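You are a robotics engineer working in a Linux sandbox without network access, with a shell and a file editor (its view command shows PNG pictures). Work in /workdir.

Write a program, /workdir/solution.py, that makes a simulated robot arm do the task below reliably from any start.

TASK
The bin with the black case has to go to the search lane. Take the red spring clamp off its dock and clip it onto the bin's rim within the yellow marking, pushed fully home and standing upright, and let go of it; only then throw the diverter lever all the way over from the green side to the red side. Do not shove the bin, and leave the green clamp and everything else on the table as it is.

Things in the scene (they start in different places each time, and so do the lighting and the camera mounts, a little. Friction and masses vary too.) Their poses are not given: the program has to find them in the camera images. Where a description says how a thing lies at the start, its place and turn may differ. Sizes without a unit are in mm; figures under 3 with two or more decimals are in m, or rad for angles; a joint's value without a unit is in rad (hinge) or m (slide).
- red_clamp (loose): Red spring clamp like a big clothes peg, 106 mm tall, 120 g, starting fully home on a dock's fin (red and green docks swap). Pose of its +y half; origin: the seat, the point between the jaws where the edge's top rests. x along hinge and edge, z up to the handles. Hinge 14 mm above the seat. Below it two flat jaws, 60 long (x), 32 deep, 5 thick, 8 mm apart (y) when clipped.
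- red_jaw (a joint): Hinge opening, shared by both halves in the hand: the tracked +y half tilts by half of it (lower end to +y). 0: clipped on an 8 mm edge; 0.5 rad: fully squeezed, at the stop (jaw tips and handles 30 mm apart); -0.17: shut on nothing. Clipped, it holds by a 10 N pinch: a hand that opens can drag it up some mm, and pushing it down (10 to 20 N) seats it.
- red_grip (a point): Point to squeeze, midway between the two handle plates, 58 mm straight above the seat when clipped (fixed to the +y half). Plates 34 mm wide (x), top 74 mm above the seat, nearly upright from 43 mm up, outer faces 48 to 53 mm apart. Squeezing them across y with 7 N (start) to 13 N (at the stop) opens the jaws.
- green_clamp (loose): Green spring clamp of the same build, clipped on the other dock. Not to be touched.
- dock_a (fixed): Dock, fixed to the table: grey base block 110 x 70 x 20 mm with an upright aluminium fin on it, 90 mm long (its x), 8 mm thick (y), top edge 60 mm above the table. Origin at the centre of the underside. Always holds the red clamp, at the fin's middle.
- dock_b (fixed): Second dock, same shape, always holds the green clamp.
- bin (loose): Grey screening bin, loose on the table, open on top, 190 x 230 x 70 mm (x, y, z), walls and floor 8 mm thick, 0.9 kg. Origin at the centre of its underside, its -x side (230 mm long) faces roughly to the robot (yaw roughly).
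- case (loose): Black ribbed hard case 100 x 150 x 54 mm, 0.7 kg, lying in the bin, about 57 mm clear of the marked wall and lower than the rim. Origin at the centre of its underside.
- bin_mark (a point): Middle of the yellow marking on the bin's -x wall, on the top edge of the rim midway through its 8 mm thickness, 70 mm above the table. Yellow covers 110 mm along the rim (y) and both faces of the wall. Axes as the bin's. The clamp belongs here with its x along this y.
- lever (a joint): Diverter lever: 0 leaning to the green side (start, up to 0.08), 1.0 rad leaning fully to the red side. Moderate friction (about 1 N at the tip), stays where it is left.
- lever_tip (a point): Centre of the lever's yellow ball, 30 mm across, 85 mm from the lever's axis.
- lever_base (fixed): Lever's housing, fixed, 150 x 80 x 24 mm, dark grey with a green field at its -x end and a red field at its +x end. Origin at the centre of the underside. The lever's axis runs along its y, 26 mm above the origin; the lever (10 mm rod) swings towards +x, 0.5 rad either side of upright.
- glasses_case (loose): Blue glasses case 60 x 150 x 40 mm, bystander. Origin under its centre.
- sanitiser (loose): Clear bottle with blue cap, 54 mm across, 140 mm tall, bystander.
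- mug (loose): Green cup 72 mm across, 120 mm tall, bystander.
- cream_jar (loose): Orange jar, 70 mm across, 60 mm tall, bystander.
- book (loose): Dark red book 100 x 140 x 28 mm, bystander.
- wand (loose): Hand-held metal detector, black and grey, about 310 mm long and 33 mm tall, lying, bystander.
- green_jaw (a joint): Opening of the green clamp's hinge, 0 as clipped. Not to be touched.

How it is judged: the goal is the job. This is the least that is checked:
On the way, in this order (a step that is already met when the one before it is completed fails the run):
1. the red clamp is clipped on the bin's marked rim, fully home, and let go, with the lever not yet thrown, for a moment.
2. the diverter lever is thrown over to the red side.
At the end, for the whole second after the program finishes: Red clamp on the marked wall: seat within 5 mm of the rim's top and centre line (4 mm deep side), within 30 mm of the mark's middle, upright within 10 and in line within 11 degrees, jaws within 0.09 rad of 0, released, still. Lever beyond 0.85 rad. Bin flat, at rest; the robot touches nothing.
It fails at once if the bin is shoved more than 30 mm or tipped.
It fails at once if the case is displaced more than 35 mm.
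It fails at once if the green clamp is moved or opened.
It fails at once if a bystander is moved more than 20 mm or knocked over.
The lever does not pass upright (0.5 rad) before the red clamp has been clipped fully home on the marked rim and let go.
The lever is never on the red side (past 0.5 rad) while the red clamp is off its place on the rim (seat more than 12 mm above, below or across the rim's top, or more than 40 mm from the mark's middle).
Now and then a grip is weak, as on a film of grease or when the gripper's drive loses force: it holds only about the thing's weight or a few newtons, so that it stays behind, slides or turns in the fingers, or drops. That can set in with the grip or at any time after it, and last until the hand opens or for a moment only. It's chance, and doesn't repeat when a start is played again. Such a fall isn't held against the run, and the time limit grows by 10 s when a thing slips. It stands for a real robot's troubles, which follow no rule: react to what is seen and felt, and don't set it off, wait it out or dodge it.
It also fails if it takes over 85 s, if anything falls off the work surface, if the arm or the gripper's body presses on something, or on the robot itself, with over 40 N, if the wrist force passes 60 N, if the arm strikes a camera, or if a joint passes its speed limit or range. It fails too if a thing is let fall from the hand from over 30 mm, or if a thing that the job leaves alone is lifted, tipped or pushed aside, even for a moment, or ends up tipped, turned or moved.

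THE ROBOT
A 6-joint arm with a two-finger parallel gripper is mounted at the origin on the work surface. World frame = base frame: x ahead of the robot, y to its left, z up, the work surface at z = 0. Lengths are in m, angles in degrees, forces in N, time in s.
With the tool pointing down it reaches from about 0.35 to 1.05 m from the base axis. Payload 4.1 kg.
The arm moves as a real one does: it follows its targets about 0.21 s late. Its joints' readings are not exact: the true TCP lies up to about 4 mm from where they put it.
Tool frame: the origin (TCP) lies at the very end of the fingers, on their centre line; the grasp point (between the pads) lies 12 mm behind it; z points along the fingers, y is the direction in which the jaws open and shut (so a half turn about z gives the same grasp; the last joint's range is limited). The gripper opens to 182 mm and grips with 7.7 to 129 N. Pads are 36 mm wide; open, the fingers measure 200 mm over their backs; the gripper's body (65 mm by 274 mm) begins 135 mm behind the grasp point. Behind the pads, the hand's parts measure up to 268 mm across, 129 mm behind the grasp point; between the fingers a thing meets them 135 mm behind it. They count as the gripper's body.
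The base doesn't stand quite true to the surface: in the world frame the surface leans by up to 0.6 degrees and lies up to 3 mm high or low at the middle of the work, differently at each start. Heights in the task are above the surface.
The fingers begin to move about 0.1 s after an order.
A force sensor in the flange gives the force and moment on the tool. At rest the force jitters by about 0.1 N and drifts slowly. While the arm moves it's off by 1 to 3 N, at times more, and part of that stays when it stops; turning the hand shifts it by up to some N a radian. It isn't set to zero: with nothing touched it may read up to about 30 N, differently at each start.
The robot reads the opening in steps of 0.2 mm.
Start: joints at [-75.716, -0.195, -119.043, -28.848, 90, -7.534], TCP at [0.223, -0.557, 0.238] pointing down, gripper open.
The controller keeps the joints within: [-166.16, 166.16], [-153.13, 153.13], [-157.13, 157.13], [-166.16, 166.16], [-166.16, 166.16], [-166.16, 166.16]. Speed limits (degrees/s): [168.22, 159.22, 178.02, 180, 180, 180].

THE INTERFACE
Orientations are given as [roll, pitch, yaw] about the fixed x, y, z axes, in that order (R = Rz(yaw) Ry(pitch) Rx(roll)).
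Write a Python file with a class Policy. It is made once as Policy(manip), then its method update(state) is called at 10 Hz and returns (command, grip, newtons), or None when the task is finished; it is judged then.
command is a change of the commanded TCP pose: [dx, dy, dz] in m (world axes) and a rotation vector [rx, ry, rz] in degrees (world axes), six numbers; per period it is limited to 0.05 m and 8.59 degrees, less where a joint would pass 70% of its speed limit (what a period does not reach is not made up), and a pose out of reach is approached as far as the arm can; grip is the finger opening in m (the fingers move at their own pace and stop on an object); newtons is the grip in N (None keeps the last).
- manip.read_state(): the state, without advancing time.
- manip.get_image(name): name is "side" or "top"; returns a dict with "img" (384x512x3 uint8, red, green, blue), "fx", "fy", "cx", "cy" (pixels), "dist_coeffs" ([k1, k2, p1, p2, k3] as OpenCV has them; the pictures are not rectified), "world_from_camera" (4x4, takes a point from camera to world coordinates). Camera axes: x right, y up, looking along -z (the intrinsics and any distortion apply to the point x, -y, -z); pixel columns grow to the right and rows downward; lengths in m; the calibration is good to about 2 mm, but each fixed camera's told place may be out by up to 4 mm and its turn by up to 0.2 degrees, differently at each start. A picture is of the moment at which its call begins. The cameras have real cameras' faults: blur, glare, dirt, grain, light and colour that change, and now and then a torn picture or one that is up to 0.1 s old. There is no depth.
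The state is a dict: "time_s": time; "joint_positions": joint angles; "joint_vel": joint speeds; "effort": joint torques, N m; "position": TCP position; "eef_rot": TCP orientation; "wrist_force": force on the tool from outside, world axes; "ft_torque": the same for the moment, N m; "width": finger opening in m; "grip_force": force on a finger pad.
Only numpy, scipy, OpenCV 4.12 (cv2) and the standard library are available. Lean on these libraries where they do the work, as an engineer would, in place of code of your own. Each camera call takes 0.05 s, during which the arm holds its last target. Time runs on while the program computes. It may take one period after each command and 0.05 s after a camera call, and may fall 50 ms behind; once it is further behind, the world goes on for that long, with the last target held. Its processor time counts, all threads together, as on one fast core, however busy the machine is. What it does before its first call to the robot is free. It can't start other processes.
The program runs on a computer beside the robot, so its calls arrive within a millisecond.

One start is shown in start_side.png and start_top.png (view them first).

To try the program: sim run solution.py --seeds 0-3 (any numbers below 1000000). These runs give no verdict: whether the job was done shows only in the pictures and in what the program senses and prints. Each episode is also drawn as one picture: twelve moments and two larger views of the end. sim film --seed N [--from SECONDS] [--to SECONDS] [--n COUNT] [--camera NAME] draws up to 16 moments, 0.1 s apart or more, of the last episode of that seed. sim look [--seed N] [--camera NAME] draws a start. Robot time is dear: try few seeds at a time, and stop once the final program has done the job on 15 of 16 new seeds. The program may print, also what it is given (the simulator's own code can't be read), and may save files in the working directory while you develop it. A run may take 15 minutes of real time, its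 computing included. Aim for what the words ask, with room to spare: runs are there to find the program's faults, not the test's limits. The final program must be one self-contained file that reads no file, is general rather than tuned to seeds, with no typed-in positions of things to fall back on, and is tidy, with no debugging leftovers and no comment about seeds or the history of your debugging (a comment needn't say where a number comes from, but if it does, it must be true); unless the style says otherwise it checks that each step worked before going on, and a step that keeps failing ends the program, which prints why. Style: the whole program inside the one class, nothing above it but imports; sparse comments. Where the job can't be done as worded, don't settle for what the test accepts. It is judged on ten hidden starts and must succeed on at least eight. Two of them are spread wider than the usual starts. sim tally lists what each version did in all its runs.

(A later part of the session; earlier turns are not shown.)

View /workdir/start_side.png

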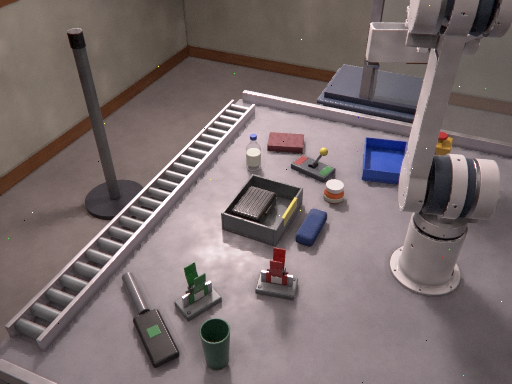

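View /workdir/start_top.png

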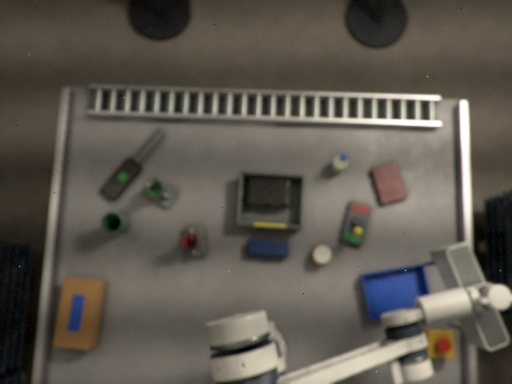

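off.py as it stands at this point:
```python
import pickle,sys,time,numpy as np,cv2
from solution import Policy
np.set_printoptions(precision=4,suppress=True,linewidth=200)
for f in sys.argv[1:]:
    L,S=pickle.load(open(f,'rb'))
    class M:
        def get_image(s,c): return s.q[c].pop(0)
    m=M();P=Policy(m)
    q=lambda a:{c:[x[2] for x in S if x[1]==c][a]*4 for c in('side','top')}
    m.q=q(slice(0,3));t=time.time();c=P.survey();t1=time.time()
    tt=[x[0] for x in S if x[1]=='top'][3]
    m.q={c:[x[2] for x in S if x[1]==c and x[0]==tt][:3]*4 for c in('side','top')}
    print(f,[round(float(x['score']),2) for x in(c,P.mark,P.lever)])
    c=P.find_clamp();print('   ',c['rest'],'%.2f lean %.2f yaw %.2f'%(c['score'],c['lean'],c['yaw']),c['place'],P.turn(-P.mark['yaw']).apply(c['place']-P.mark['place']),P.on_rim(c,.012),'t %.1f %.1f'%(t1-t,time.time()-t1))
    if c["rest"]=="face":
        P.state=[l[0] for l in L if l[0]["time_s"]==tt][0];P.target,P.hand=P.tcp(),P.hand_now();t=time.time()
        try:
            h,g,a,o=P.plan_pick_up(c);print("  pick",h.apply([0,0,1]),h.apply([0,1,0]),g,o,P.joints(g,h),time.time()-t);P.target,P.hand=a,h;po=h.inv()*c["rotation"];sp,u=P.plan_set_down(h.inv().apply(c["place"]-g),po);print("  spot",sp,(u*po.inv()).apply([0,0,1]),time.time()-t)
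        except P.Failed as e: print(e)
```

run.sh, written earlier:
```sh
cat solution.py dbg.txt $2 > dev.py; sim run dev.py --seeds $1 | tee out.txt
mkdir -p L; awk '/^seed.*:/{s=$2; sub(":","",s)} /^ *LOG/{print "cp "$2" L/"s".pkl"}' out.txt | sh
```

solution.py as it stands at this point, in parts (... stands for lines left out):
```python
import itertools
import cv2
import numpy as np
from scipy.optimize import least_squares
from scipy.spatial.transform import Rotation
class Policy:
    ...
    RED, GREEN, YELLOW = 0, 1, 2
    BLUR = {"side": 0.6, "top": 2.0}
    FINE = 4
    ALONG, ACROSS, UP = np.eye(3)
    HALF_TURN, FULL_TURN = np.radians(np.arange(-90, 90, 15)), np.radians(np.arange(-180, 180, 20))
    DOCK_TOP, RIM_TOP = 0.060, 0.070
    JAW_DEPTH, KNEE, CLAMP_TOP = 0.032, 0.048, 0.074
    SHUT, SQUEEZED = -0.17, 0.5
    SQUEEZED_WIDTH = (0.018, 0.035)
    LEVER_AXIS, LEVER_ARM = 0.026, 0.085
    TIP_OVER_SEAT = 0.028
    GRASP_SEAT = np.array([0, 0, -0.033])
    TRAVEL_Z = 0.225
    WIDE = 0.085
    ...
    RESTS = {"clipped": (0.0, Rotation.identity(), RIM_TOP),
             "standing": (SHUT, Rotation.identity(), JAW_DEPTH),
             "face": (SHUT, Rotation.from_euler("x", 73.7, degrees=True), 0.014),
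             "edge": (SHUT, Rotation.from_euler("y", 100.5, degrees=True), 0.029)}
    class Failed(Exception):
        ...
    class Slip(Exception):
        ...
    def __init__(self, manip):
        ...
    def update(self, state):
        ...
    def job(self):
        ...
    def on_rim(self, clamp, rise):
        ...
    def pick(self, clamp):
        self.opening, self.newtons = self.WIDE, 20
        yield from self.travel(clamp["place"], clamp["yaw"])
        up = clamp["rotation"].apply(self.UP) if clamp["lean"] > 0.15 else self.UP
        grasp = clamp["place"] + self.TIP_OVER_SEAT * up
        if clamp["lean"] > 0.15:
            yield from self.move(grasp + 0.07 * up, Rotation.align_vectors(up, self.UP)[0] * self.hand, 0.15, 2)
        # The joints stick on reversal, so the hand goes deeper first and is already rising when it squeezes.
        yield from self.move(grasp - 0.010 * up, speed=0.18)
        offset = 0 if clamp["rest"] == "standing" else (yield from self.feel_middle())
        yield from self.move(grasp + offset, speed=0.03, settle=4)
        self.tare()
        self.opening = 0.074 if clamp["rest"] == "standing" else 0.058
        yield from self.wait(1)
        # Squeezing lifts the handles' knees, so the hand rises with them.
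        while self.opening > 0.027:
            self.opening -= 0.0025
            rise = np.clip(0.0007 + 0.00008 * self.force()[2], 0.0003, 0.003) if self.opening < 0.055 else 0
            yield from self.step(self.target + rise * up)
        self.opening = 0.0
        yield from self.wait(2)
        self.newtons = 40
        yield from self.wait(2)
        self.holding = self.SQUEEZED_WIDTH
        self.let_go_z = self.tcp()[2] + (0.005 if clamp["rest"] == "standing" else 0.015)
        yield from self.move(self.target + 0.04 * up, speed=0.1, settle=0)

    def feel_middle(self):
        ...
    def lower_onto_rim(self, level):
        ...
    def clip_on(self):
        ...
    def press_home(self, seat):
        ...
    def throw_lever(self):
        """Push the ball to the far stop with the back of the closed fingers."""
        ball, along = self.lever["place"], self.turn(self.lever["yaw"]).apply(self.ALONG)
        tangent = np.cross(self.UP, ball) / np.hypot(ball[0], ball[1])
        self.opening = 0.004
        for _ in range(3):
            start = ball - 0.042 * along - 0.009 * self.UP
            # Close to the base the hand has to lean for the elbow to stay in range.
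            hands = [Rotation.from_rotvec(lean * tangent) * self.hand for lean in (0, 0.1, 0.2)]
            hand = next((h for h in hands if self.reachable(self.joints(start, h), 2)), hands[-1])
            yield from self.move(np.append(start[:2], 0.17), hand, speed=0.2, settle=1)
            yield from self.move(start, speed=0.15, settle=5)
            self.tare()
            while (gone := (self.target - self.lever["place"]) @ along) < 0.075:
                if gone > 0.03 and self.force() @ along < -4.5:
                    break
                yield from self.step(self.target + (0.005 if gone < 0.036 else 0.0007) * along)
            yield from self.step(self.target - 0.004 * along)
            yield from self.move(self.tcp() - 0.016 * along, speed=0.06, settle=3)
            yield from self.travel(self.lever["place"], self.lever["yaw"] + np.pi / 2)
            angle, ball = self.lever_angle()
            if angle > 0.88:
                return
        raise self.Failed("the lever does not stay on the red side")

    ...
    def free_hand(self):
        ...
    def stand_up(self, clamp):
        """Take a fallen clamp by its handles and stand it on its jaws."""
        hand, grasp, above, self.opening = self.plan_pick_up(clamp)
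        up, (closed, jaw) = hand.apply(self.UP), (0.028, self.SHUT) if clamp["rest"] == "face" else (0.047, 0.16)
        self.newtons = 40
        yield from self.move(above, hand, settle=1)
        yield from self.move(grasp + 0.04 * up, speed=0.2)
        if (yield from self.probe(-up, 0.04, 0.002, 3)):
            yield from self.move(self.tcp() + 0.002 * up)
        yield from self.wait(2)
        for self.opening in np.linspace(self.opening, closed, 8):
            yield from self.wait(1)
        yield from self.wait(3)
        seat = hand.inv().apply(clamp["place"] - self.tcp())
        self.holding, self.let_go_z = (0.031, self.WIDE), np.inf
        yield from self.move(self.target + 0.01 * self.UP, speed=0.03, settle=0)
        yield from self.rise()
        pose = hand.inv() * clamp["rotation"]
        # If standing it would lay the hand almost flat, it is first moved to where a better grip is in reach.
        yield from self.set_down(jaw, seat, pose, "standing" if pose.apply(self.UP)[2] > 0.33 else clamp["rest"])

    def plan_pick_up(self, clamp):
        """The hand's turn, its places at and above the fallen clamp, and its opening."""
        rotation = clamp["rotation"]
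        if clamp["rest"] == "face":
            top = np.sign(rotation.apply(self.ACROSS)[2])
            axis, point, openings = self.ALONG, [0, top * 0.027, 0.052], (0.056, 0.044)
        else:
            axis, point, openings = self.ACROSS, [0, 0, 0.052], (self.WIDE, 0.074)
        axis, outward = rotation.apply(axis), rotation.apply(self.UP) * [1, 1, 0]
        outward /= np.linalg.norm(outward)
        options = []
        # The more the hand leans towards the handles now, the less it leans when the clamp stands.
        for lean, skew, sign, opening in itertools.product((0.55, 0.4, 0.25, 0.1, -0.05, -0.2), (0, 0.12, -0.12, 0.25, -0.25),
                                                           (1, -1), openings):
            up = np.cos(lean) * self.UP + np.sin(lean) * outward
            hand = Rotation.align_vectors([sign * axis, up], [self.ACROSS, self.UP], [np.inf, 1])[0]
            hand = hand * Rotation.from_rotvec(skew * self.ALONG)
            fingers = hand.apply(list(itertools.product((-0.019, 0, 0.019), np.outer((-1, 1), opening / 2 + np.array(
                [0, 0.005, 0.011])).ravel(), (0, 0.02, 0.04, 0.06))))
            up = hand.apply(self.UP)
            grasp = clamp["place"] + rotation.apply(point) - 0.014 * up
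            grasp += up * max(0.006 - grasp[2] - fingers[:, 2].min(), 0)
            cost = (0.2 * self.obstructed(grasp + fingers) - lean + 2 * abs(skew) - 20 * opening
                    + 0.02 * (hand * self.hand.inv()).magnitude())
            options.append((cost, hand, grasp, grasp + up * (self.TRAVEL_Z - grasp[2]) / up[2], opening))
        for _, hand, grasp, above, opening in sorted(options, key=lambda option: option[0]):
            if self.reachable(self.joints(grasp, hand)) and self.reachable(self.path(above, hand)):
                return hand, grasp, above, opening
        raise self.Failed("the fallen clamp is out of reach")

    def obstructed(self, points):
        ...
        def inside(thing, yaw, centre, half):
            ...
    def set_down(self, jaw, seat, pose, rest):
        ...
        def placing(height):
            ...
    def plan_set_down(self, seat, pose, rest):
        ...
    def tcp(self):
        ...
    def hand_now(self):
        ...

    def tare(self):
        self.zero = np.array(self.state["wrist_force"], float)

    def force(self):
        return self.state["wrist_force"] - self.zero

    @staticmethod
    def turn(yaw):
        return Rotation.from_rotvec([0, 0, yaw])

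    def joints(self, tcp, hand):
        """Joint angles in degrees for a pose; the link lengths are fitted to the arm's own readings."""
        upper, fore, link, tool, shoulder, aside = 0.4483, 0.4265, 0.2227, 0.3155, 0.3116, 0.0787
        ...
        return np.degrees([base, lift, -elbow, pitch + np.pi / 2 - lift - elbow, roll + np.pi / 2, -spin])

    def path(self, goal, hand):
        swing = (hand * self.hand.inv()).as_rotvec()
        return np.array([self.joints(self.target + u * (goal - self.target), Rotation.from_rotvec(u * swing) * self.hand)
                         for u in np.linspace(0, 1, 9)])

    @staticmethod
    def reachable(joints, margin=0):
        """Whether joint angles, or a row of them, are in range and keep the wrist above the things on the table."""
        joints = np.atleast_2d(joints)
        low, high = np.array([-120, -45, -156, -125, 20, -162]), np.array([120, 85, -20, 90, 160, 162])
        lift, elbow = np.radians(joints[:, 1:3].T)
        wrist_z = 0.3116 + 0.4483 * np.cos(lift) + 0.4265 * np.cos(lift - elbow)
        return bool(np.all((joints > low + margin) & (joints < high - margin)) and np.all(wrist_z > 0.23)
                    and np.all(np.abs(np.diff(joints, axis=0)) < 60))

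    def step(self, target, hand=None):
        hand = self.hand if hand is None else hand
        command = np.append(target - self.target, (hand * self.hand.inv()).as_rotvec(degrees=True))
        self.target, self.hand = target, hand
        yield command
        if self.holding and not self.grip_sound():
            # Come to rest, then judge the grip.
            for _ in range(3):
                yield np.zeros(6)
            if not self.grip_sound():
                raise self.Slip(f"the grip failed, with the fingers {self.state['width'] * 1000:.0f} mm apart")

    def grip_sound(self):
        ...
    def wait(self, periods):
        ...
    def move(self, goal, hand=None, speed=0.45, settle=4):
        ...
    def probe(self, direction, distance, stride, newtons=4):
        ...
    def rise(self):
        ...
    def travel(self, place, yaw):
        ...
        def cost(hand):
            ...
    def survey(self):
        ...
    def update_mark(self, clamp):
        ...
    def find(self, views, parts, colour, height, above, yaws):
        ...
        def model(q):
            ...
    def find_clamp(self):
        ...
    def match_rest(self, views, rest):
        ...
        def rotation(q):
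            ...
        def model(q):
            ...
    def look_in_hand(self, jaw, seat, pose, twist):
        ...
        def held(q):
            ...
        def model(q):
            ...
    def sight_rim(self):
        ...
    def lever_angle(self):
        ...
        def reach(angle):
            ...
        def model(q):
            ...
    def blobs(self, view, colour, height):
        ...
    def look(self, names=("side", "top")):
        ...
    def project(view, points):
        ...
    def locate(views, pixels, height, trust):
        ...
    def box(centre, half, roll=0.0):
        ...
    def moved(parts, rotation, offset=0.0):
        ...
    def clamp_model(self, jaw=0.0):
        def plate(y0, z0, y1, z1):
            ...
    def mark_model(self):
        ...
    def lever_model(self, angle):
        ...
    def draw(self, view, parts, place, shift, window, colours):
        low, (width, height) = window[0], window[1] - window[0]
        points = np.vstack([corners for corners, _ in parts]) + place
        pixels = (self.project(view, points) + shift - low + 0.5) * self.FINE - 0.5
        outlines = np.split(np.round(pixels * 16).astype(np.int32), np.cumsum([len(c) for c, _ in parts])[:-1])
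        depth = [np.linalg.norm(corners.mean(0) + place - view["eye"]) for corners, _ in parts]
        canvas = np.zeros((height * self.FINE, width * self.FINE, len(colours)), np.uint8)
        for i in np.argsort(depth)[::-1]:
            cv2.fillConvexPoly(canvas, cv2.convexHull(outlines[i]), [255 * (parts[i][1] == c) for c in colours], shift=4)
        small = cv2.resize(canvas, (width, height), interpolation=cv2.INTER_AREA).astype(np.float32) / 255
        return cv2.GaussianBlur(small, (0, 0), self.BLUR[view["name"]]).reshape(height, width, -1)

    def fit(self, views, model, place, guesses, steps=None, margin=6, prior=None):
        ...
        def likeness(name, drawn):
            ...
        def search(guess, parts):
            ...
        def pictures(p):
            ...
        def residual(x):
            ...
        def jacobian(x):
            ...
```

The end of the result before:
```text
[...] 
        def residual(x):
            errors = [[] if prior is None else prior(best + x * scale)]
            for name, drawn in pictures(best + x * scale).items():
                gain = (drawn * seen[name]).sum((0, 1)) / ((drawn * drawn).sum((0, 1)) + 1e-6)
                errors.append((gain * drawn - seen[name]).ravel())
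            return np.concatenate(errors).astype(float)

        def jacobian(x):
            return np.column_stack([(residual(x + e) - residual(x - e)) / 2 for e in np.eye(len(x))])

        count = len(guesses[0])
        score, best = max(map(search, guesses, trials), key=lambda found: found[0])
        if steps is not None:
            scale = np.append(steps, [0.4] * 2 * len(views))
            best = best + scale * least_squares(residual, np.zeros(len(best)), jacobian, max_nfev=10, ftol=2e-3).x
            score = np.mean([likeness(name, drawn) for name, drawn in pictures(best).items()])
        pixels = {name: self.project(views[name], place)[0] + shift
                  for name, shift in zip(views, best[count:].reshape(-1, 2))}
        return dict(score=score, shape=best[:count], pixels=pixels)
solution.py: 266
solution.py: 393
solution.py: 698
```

```bash
cd /workdir; python3 - <<'E'
s=open('solution.py').read()
def R(a,b,n=1):
    global s
    assert s.count(a)==n,a
    s=s.replace(a,b)
def B(a,b,new):
    global s
    i=s.index(a);j=s.index(b,i);s=s[:i]+new+s[j:]
B('        up = clamp["rotation"].apply(self.UP) if','        # The joints stick','''        hand = self.hand
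        if clamp["lean"] > 0.15:
            hand = Rotation.align_vectors(clamp["rotation"].apply(self.UP), self.UP)[0] * hand
        hand = self.lean_to_reach(clamp["place"] + 0.018 * self.UP, hand, hand.apply(self.ACROSS))
        up = hand.apply(self.UP)
        grasp = clamp["place"] + self.TIP_OVER_SEAT * up
        if up[2] < 0.999:
            yield from self.move(grasp + 0.07 * up, hand, speed=0.15, settle=2)
''')
B('            # Close to the base the hand','            yield from self.move(np.append(start','''            hand = self.lean_to_reach(start, self.hand, tangent)
''')
R('''    def step(self''','''    def lean_to_reach(self, tcp, hand, axis):
        """Close to the base the hand has to lean about an axis for the elbow to stay in range."""
        hands = (Rotation.from_rotvec(lean * axis) * hand for lean in (0, 0.1, -0.1, 0.2, -0.2, 0.3, -0.3))
        return next((leaning for leaning in hands if self.reachable(self.joints(tcp, leaning))), hand)

    def step(self''')
R('''        up, (closed, jaw) = hand.apply(self.UP), (0.028, self.SHUT) if clamp["rest"] == "face" else (0.047, 0.16)
        self.newtons = 40
''','''        closed, jaw = (0.028, self.SHUT) if clamp["rest"] == "face" else (0.047, 0.16)
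        up, self.newtons = hand.apply(self.UP), 40
''')
B('        for lean, skew, sign, opening','            up = np.cos(lean)','''        leans, skews = (0.55, 0.4, 0.25, 0.1, -0.05, -0.2), (0, 0.12, -0.12, 0.25, -0.25)
        for lean, skew, sign, opening in itertools.product(leans, skews, (1, -1), openings):
''')
B('            fingers = hand.apply(list','            up = hand.apply(self.UP)','''            faces = [side * (opening / 2 + depth) for side in (-1, 1) for depth in (0, 0.005, 0.011)]
            fingers = hand.apply(list(itertools.product((-0.019, 0, 0.019), faces, (0, 0.02, 0.04, 0.06))))
''')
R('''            cv2.fillConvexPoly(canvas, cv2.convexHull(outlines[i]), [255 * (parts[i][1] == c) for c in colours], shift=4)
''','''            paint = [255 * (parts[i][1] == colour) for colour in colours]
            cv2.fillConvexPoly(canvas, cv2.convexHull(outlines[i]), paint, shift=4)
''')
B('        swing = (hand * self.hand.inv()).as_rotvec()\n        return','    @staticmethod','''        shift, swing = goal - self.target, (hand * self.hand.inv()).as_rotvec()
        return np.array([self.joints(self.target + u * shift, Rotation.from_rotvec(u * swing) * self.hand)
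                         for u in np.linspace(0, 1, 9)])

''')
open('solution.py','w').write(s)
E
awk 'length>120{print FILENAME": "FNR}' solution.py; grep -n print solution.py
cat > i.txt <<'E'
B2=Policy
class Policy(B2):
    def lean_to_reach(s,t,h,a):
        hs=[Rotation.from_rotvec(l*a)*h for l in (.2,-.2)]
        return max(hs,key=lambda x:s.joints(t,x)[2])
    def look_in_hand(s,*a):
        r=super().look_in_hand(*a);print(r[0],r[2],r[3].as_rotvec());return r
E
sh run.sh 0 i.txt
```

```text
56:            print(f"giving up: {reason}")
58:            print("done: the clamp is on the marked rim and the lever is thrown")
79:                print(f"{self.state['time_s']:.1f} s: {reason}")
seed 0: ran (36.93 s, 0.68 s of it while the program computed)
  peaks (forces smoothed over 0.04 s; joint_speed as a share of its limit): {'wrist_N': 32.69, 'joint_speed': 0.5}
  printed:
    0.97655594 [-0.0039 -0.0007 -0.0344] [-0.0139 -0.1742  0.0003]
    0.9768722 [-0.002  -0.0001 -0.0351] [-0.0024 -0.1869  0.0003]
    clamp 27.1 clipped 0.94 lean 0.02 yaw 1.31 [ 0.5249 -0.0196  0.0703] rel [0.0006 0.0012 0.0005] -0.01
    done: the clamp is on the marked rim and the lever is thrown
    LOG logs/32_7122.pkl
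seed 0 drawn, picture: /workdir/pics/film_55_0.png
1 run
```

```bash
cd /workdir; sim run solution.py --seeds 100-107
```

```text
seed 100: ran (37.48 s, 0.53 s of it while the program computed)
  peaks (forces smoothed over 0.04 s; joint_speed as a share of its limit): {'wrist_N': 21.48, 'joint_speed': 0.5}
  printed:
    done: the clamp is on the marked rim and the lever is thrown
seed 101: ran (37.56 s, 0.31 s of it while the program computed)
  peaks (forces smoothed over 0.04 s; joint_speed as a share of its limit): {'wrist_N': 20.66, 'joint_speed': 0.32}
  printed:
    done: the clamp is on the marked rim and the lever is thrown
seed 102: ran (37.18 s, 0.43 s of it while the program computed)
  peaks (forces smoothed over 0.04 s; joint_speed as a share of its limit): {'wrist_N': 19.85, 'joint_speed': 0.47}
  printed:
    done: the clamp is on the marked rim and the lever is thrown
seed 103: ran (37.62 s, 0.47 s of it while the program computed)
  peaks (forces smoothed over 0.04 s; joint_speed as a share of its limit): {'wrist_N': 19.62, 'joint_speed': 0.41}
  printed:
    done: the clamp is on the marked rim and the lever is thrown
seed 104: ran (37.54 s, 0.29 s of it while the program computed)
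  peaks (forces smoothed over 0.04 s; joint_speed as a share of its limit): {'wrist_N': 18.59, 'joint_speed': 0.42}
  printed:
    done: the clamp is on the marked rim and the lever is thrown
seed 105: ran (37.0 s, 0.35 s of it while the program computed)
  peaks (forces smoothed over 0.04 s; joint_speed as a share of its limit): {'wrist_N': 20.07, 'joint_speed': 0.48}
  printed:
    done: the clamp is on the marked rim and the lever is thrown
seed 106: ran (37.55 s, 0.3 s of it while the program computed)
  peaks (forces smoothed over 0.04 s; joint_speed as a share of its limit): {'wrist_N': 17.15, 'joint_speed': 0.43}
  printed:
    done: the clamp is on the marked rim and the lever is thrown
seed 107: ran (37.09 s, 0.34 s of it while the program computed)
  peaks (forces smoothed over 0.04 s; joint_speed as a share of its limit): {'wrist_N': 24.82, 'joint_speed': 0.44}
  printed:
    done: the clamp is on the marked rim and the lever is thrown
seed 100 drawn, picture: /workdir/pics/film_63_100.png
seed 101 drawn, picture: /workdir/pics/film_63_101.png
seed 102 drawn, picture: /workdir/pics/film_63_102.png
seed 103 drawn, picture: /workdir/pics/film_63_103.png
seed 104 drawn, picture: /workdir/pics/film_63_104.png
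seed 105 drawn, picture: /workdir/pics/film_63_105.png
seed 106 drawn, picture: /workdir/pics/film_63_106.png
seed 107 drawn, picture: /workdir/pics/film_63_107.png
8 run
```

```bash
cd /workdir; sim run solution.py --seeds 108-115; cat > fm.py <<'E'
import cv2,glob,numpy as np
for k,seeds in enumerate((range(100,108),range(108,116))):
    ims=[]
    for s in seeds:
        im=cv2.imread(sorted(glob.glob(f'pics/film_*_{s}.png'))[-1])
        a=cv2.resize(im[:225,:300],(600,450),interpolation=cv2.INTER_CUBIC)[120:440,100:460];b=im[675:,600:][120:440,100:460]
        x=np.hstack([a,b]);cv2.putText(x,str(s),(5,20),0,.7,(0,255,255),2);ims.append(x)
    cv2.imwrite(f'f{k}.png',np.vstack([np.hstack(ims[i:i+2]) for i in range(0,8,2)]))
E
python3 fm.py
```

View /workdir/f0.png

View /workdir/f1.png

```text
seed 108: ran (37.73 s, 0.38 s of it while the program computed)
  peaks (forces smoothed over 0.04 s; joint_speed as a share of its limit): {'wrist_N': 17.06, 'joint_speed': 0.47}
  printed:
    done: the clamp is on the marked rim and the lever is thrown
seed 109: ran (38.0 s, 0.35 s of it while the program computed)
  peaks (forces smoothed over 0.04 s; joint_speed as a share of its limit): {'wrist_N': 18.65, 'joint_speed': 0.46}
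  printed:
    done: the clamp is on the marked rim and the lever is thrown
seed 110: ran (37.27 s, 0.42 s of it while the program computed)
  peaks (forces smoothed over 0.04 s; joint_speed as a share of its limit): {'wrist_N': 20.16, 'joint_speed': 0.45}
  printed:
    done: the clamp is on the marked rim and the lever is thrown
seed 111: ran (35.39 s, 0.44 s of it while the program computed)
  peaks (forces smoothed over 0.04 s; joint_speed as a share of its limit): {'wrist_N': 21.89, 'joint_speed': 0.46}
  printed:
    done: the clamp is on the marked rim and the lever is thrown
seed 112: ran (38.59 s, 0.54 s of it while the program computed)
  peaks (forces smoothed over 0.04 s; joint_speed as a share of its limit): {'wrist_N': 19.4, 'joint_speed': 0.51}
  printed:
    done: the clamp is on the marked rim and the lever is thrown
seed 113: ran (37.43 s, 0.38 s of it while the program computed)
  peaks (forces smoothed over 0.04 s; joint_speed as a share of its limit): {'wrist_N': 15.41, 'joint_speed': 0.48}
  printed:
    done: the clamp is on the marked rim and the lever is thrown
seed 114: ran (36.91 s, 0.76 s of it while the program computed)
  peaks (forces smoothed over 0.04 s; joint_speed as a share of its limit): {'wrist_N': 21.12, 'joint_speed': 0.42}
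  printed:
    done: the clamp is on the marked rim and the lever is thrown
seed 115: ran (37.4 s, 0.65 s of it while the program computed)
  peaks (forces smoothed over 0.04 s; joint_speed as a share of its limit): {'wrist_N': 22.16, 'joint_speed': 0.39}
  printed:
    done: the clamp is on the marked rim and the lever is thrown
seed 108 drawn, picture: /workdir/pics/film_71_108.png
seed 109 drawn, picture: /workdir/pics/film_71_109.png
seed 110 drawn, picture: /workdir/pics/film_71_110.png
seed 111 drawn, picture: /workdir/pics/film_71_111.png
seed 112 drawn, picture: /workdir/pics/film_71_112.png
seed 113 drawn, picture: /workdir/pics/film_71_113.png
seed 114 drawn, picture: /workdir/pics/film_71_114.png
seed 115 drawn, picture: /workdir/pics/film_71_115.png
8 run
```

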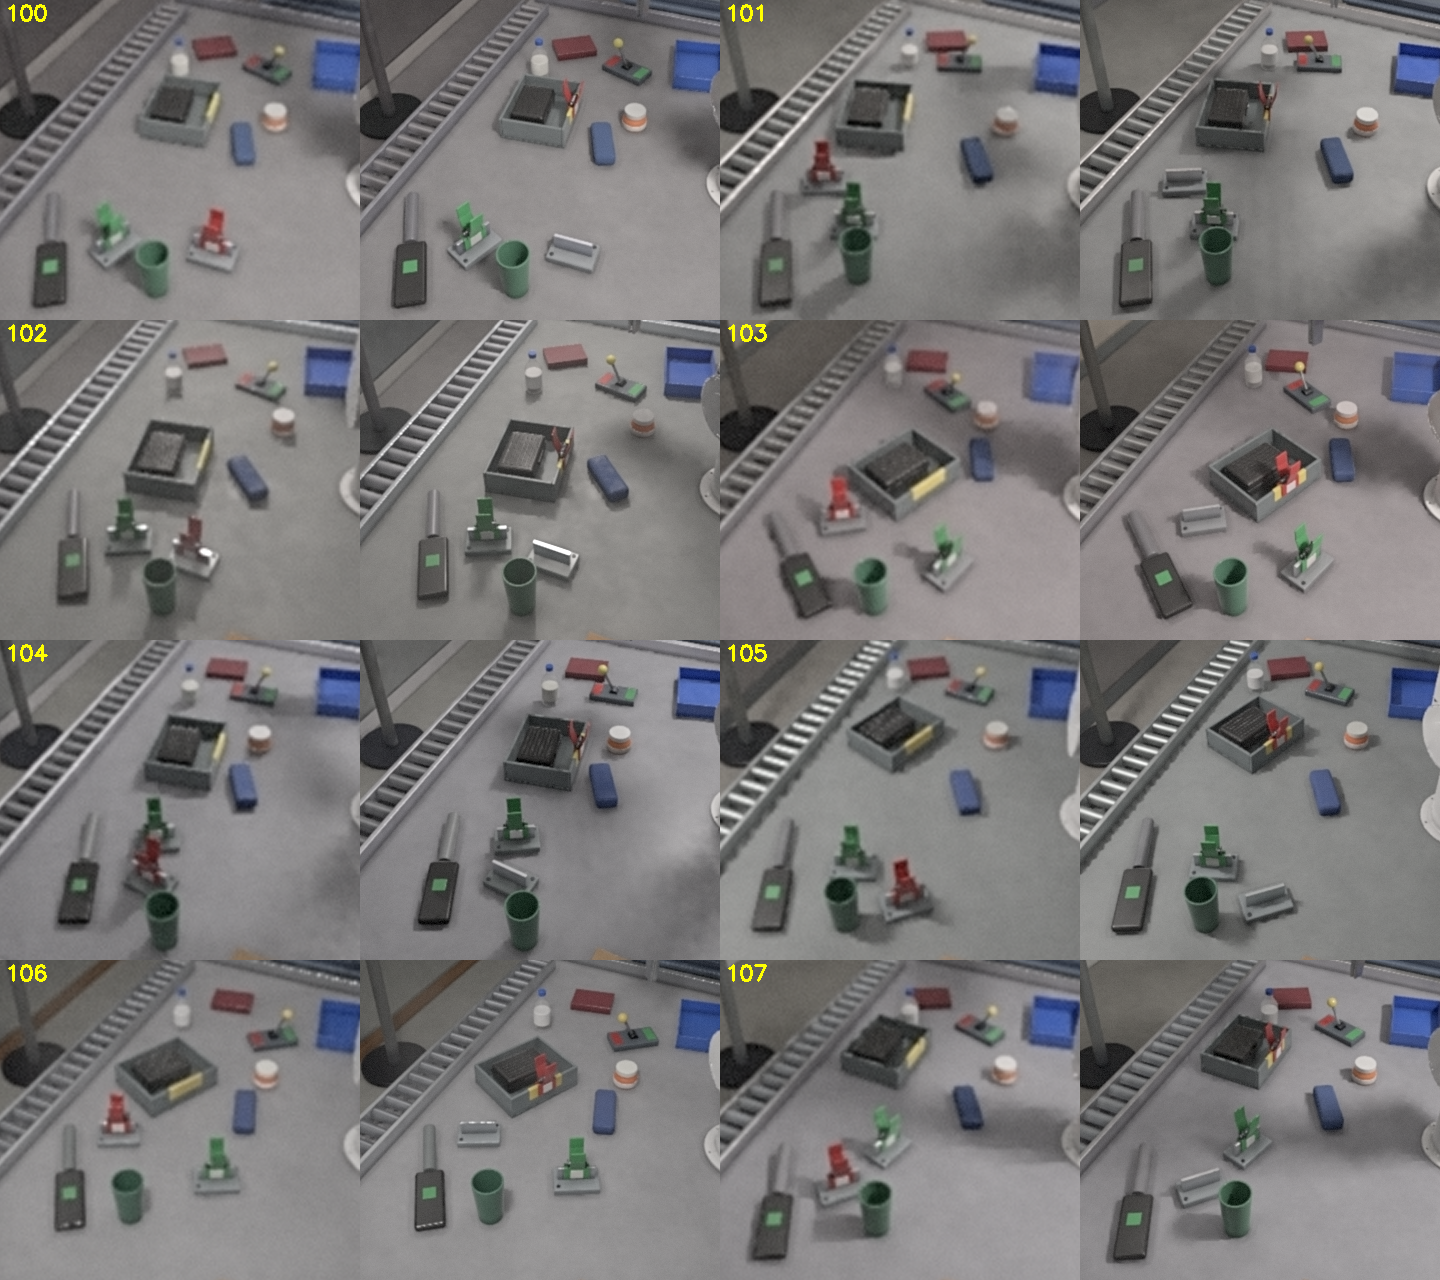

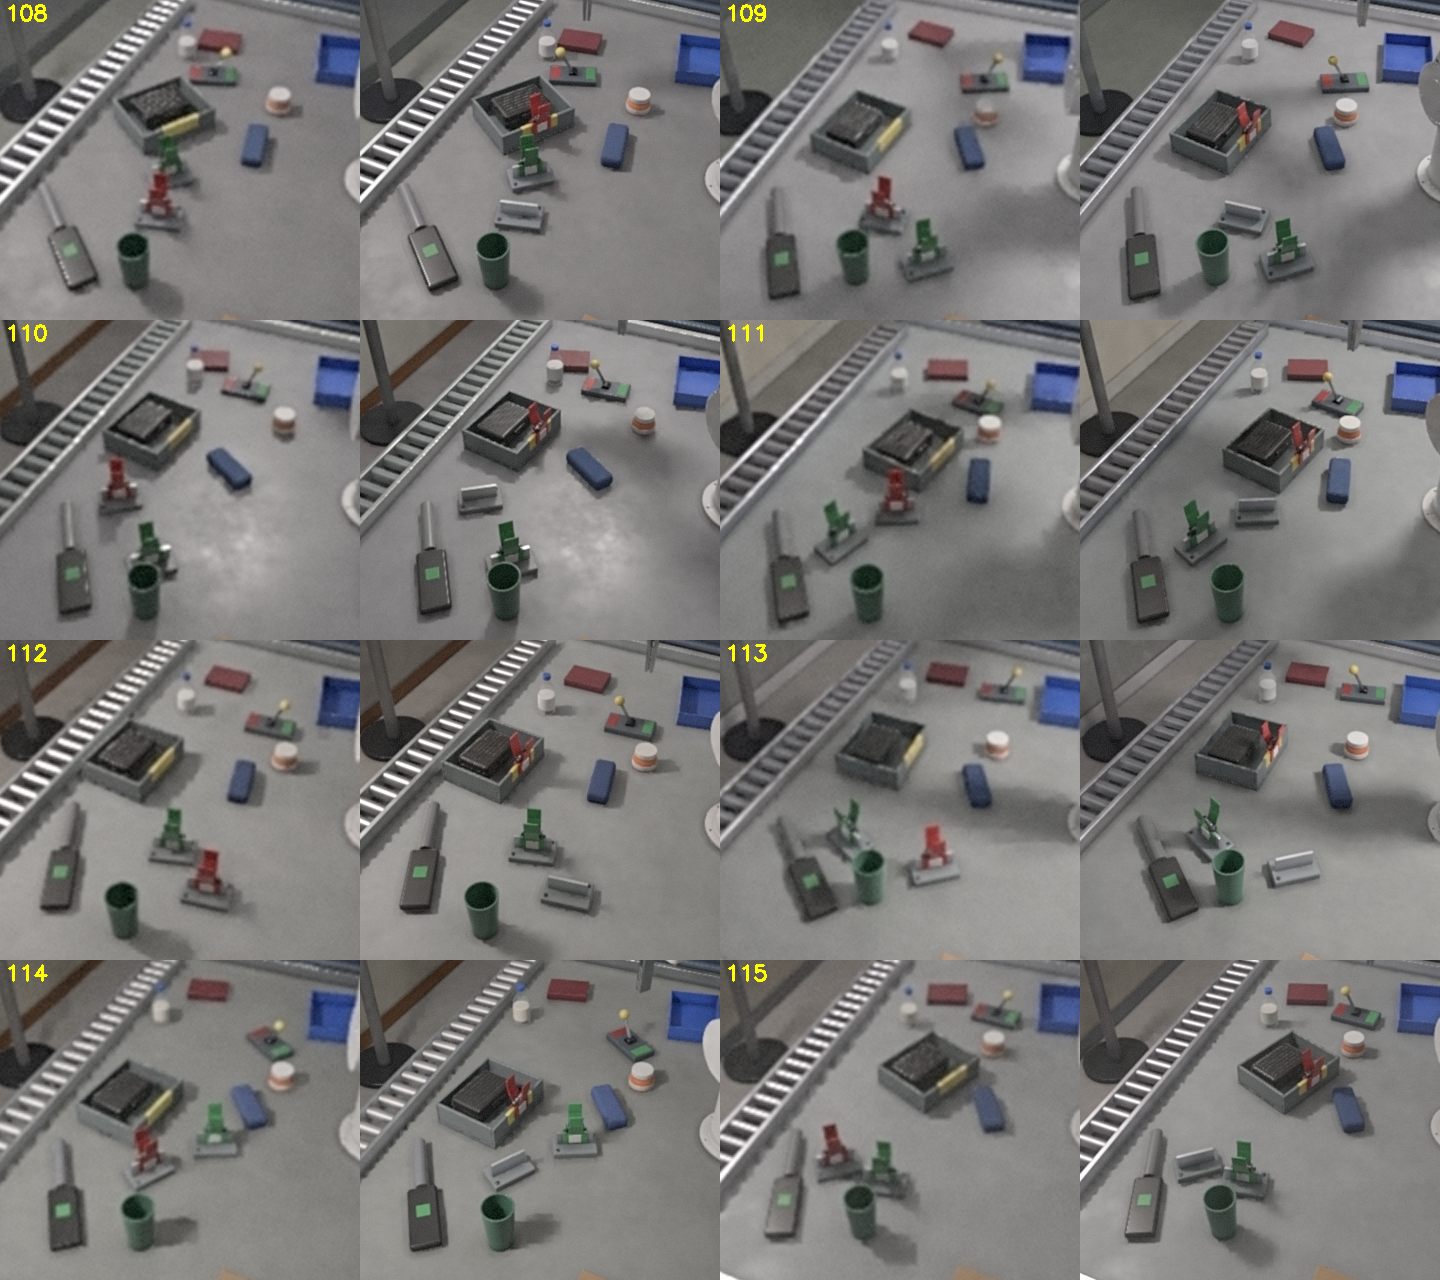

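```bash
cd /workdir; export OMP_NUM_THREADS=1 OPENBLAS_NUM_THREADS=1; sed -i 's/g),po);/g),po,"standing" if po.apply(P.UP)[2]>.33 else "face");/' off.py; python3 off.py D/*.pkl | cut -c1-110; sim tally; head -9 solution.py; grep -n "^[^ ]" solution.py
```

```text
D/12.pkl [0.96, 0.95, 0.97]
    face 0.92 lean 0.03 yaw 0.47 [0.5244 0.0748 0.0239] [-0.0364  0.0373 -0.0469] False t 0.6 1.1
  pick [ 0.1518 -0.3597  0.9206] [0.8915 0.4521 0.0296] [0.5407 0.041  0.0509] 0.044 [ -14.6445   15.8622 -128
  spot [ 0.49  -0.14   0.032] [-0.5041 -0.6007  0.6205] 0.314652681350708
D/13.pkl [0.96, 0.98, 0.85]
    face 0.82 lean 0.18 yaw 2.84 [0.6351 0.1496 0.0519] [ 0.0156 -0.0466 -0.0183] False t 0.8 2.4
  pick [0.1864 0.4896 0.8518] [-0.9553  0.2929  0.0407] [0.6445 0.1754 0.0871] 0.056 [ 19.3146  30.5115 -97.02
  spot [ 0.6   -0.15   0.032] [-0.1828 -0.5021  0.8453] 0.27631235122680664
D/14.pkl [0.96, 0.99, 0.91]
    face 0.98 lean 0.01 yaw -1.92 [0.4291 0.0775 0.0137] [-0.0215  0.1599 -0.0566] False t 0.9 1.1
  pick [ 0.0469 -0.0171  0.9988] [ 0.3431  0.9393 -0.    ] [0.3887 0.0922 0.0402] 0.056 [   1.1511    2.4107 -
  spot [0.3666 0.292  0.014 ] [ 0.0171 -0.047   0.9988] 0.30205273628234863
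D/15.pkl [0.96, 0.98, 0.98]
    face 0.98 lean 0.01 yaw -2.09 [0.3707 0.1424 0.0139] [ 0.1385  0.1068 -0.0561] False t 0.8 1.5
  pick [ 0.1721 -0.0993  0.9801] [ 0.4998  0.8661 -0.    ] [0.3316 0.1649 0.0407] 0.056 [   7.981    -3.0529 -
  spot [0.72   0.2208 0.014 ] [ 0.     -0.1987  0.9801] 0.3079400062561035
D/16.pkl [0.95, 0.98, 0.89]
    face 0.97 lean 0.02 yaw 0.87 [0.5543 0.1297 0.014 ] [-0.2401 -0.0063 -0.0564] False t 0.6 1.2
  pick [ 0.4    -0.3364  0.8525] [0.6436 0.7654 0.    ] [0.5811 0.1072 0.0425] 0.056 [  -6.3055   26.6368 -108
  spot [0.71  0.17  0.032] [-0.2297 -0.6311  0.741 ] 0.21447992324829102
D/17.pkl [0.97, 0.98, 0.87]
    face 0.97 lean 0.00 yaw -1.46 [0.3374 0.1622 0.0145] [ 0.0898  0.2999 -0.0562] False t 0.7 1.1
  pick [0.1975 0.0215 0.9801] [-0.1084  0.9941 -0.    ] [0.2925 0.1573 0.0413] 0.056 [  13.21     -7.9846 -155
  spot [0.5334 0.132  0.014 ] [-0.0679 -0.1867  0.9801] 0.3211548328399658
D/18.pkl [0.96, 0.98, 0.9]
    face 0.96 lean 0.24 yaw 0.08 [0.6531 0.248  0.029 ] [-0.1872  0.1811 -0.0412] False t 0.8 1.3
  pick [-0.1099 -0.5284  0.8419] [0.9908 0.0086 0.1348] [0.6573 0.2046 0.0464] 0.056 [  -3.7637   32.5803 -126
  spot [ 0.74  -0.2    0.032] [0.4375 0.7076 0.5548] 0.30956411361694336
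D/19.pkl [0.95, 0.99, 0.96]
    face 0.98 lean 0.01 yaw -2.04 [0.3562 0.1623 0.0138] [-0.0572  0.1885 -0.0564] False t 0.9 1.4
  pick [ 0.1776 -0.089   0.9801] [0.4479 0.8941 0.    ] [0.3159 0.1825 0.0405] 0.056 [  11.2848   -3.8406 -155
  spot [0.61   0.3108 0.014 ] [-0.     -0.1987  0.9801] 0.32383155822753906
versions 1-3: 21 runs
version 4, e2.py: 1 runs, on seeds 0; peak wrist force 2 N, highest fall 0 mm, largest shift of a thing to be left alone 0 mm
version 5, dev.py: 4 runs, on seeds 0-3; peak wrist force 31 N, highest fall 0 mm, largest shift of a thing to be left alone 1 mm
version 6, dev.py: 8 runs, on seeds 4-11; peak wrist force 28 N, highest fall 0 mm, largest shift of a thing to be left alone 4 mm
version 7, dev.py: 4 runs, on seeds 12-15; peak wrist force 12 N, highest fall 138 mm, largest shift of a thing to be left alone 14 mm
version 8, dev.py: 4 runs, on seeds 16-19; peak wrist force 29 N, highest fall 108 mm, largest shift of a thing to be left alone 26 mm
version 9, dev.py: 4 runs, on seeds 16-19; peak wrist force 21 N, highest fall 121 mm, largest shift of a thing to be left alone 0 mm
version 10, dev.py: 2 runs, on seeds 20-21; peak wrist force 29 N, highest fall 0 mm, largest shift of a thing to be left alone 1 mm
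version 11, dev.py: 1 runs, on seeds 22; peak wrist force 20 N, highest fall 0 mm, largest shift of a thing to be left alone 0 mm
version 12, dev.py: 1 runs, on seeds 23; peak wrist force 23 N, highest fall 0 mm, largest shift of a thing to be left alone 0 mm
version 13, dev.py: 4 runs, on seeds 24-27; peak wrist force 34 N, highest fall 0 mm, largest shift of a thing to be left alone 2 mm
version 14, dev.py: 1 runs, on seeds 0; peak wrist force 33 N, highest fall 0 mm, largest shift of a thing to be left alone 1 mm
version 15, solution.py as it stands: 16 runs, on seeds 100-115; peak wrist force 25 N, highest fall 0 mm, largest shift of a thing to be left alone 4 mm
import itertools

import cv2
import numpy as np
from scipy.optimize import least_squares
from scipy.spatial.transform import Rotation


class Policy:
1:import itertools
3:import cv2
4:import numpy as np
5:from scipy.optimize import least_squares
6:from scipy.spatial.transform import Rotation
9:class Policy:
```

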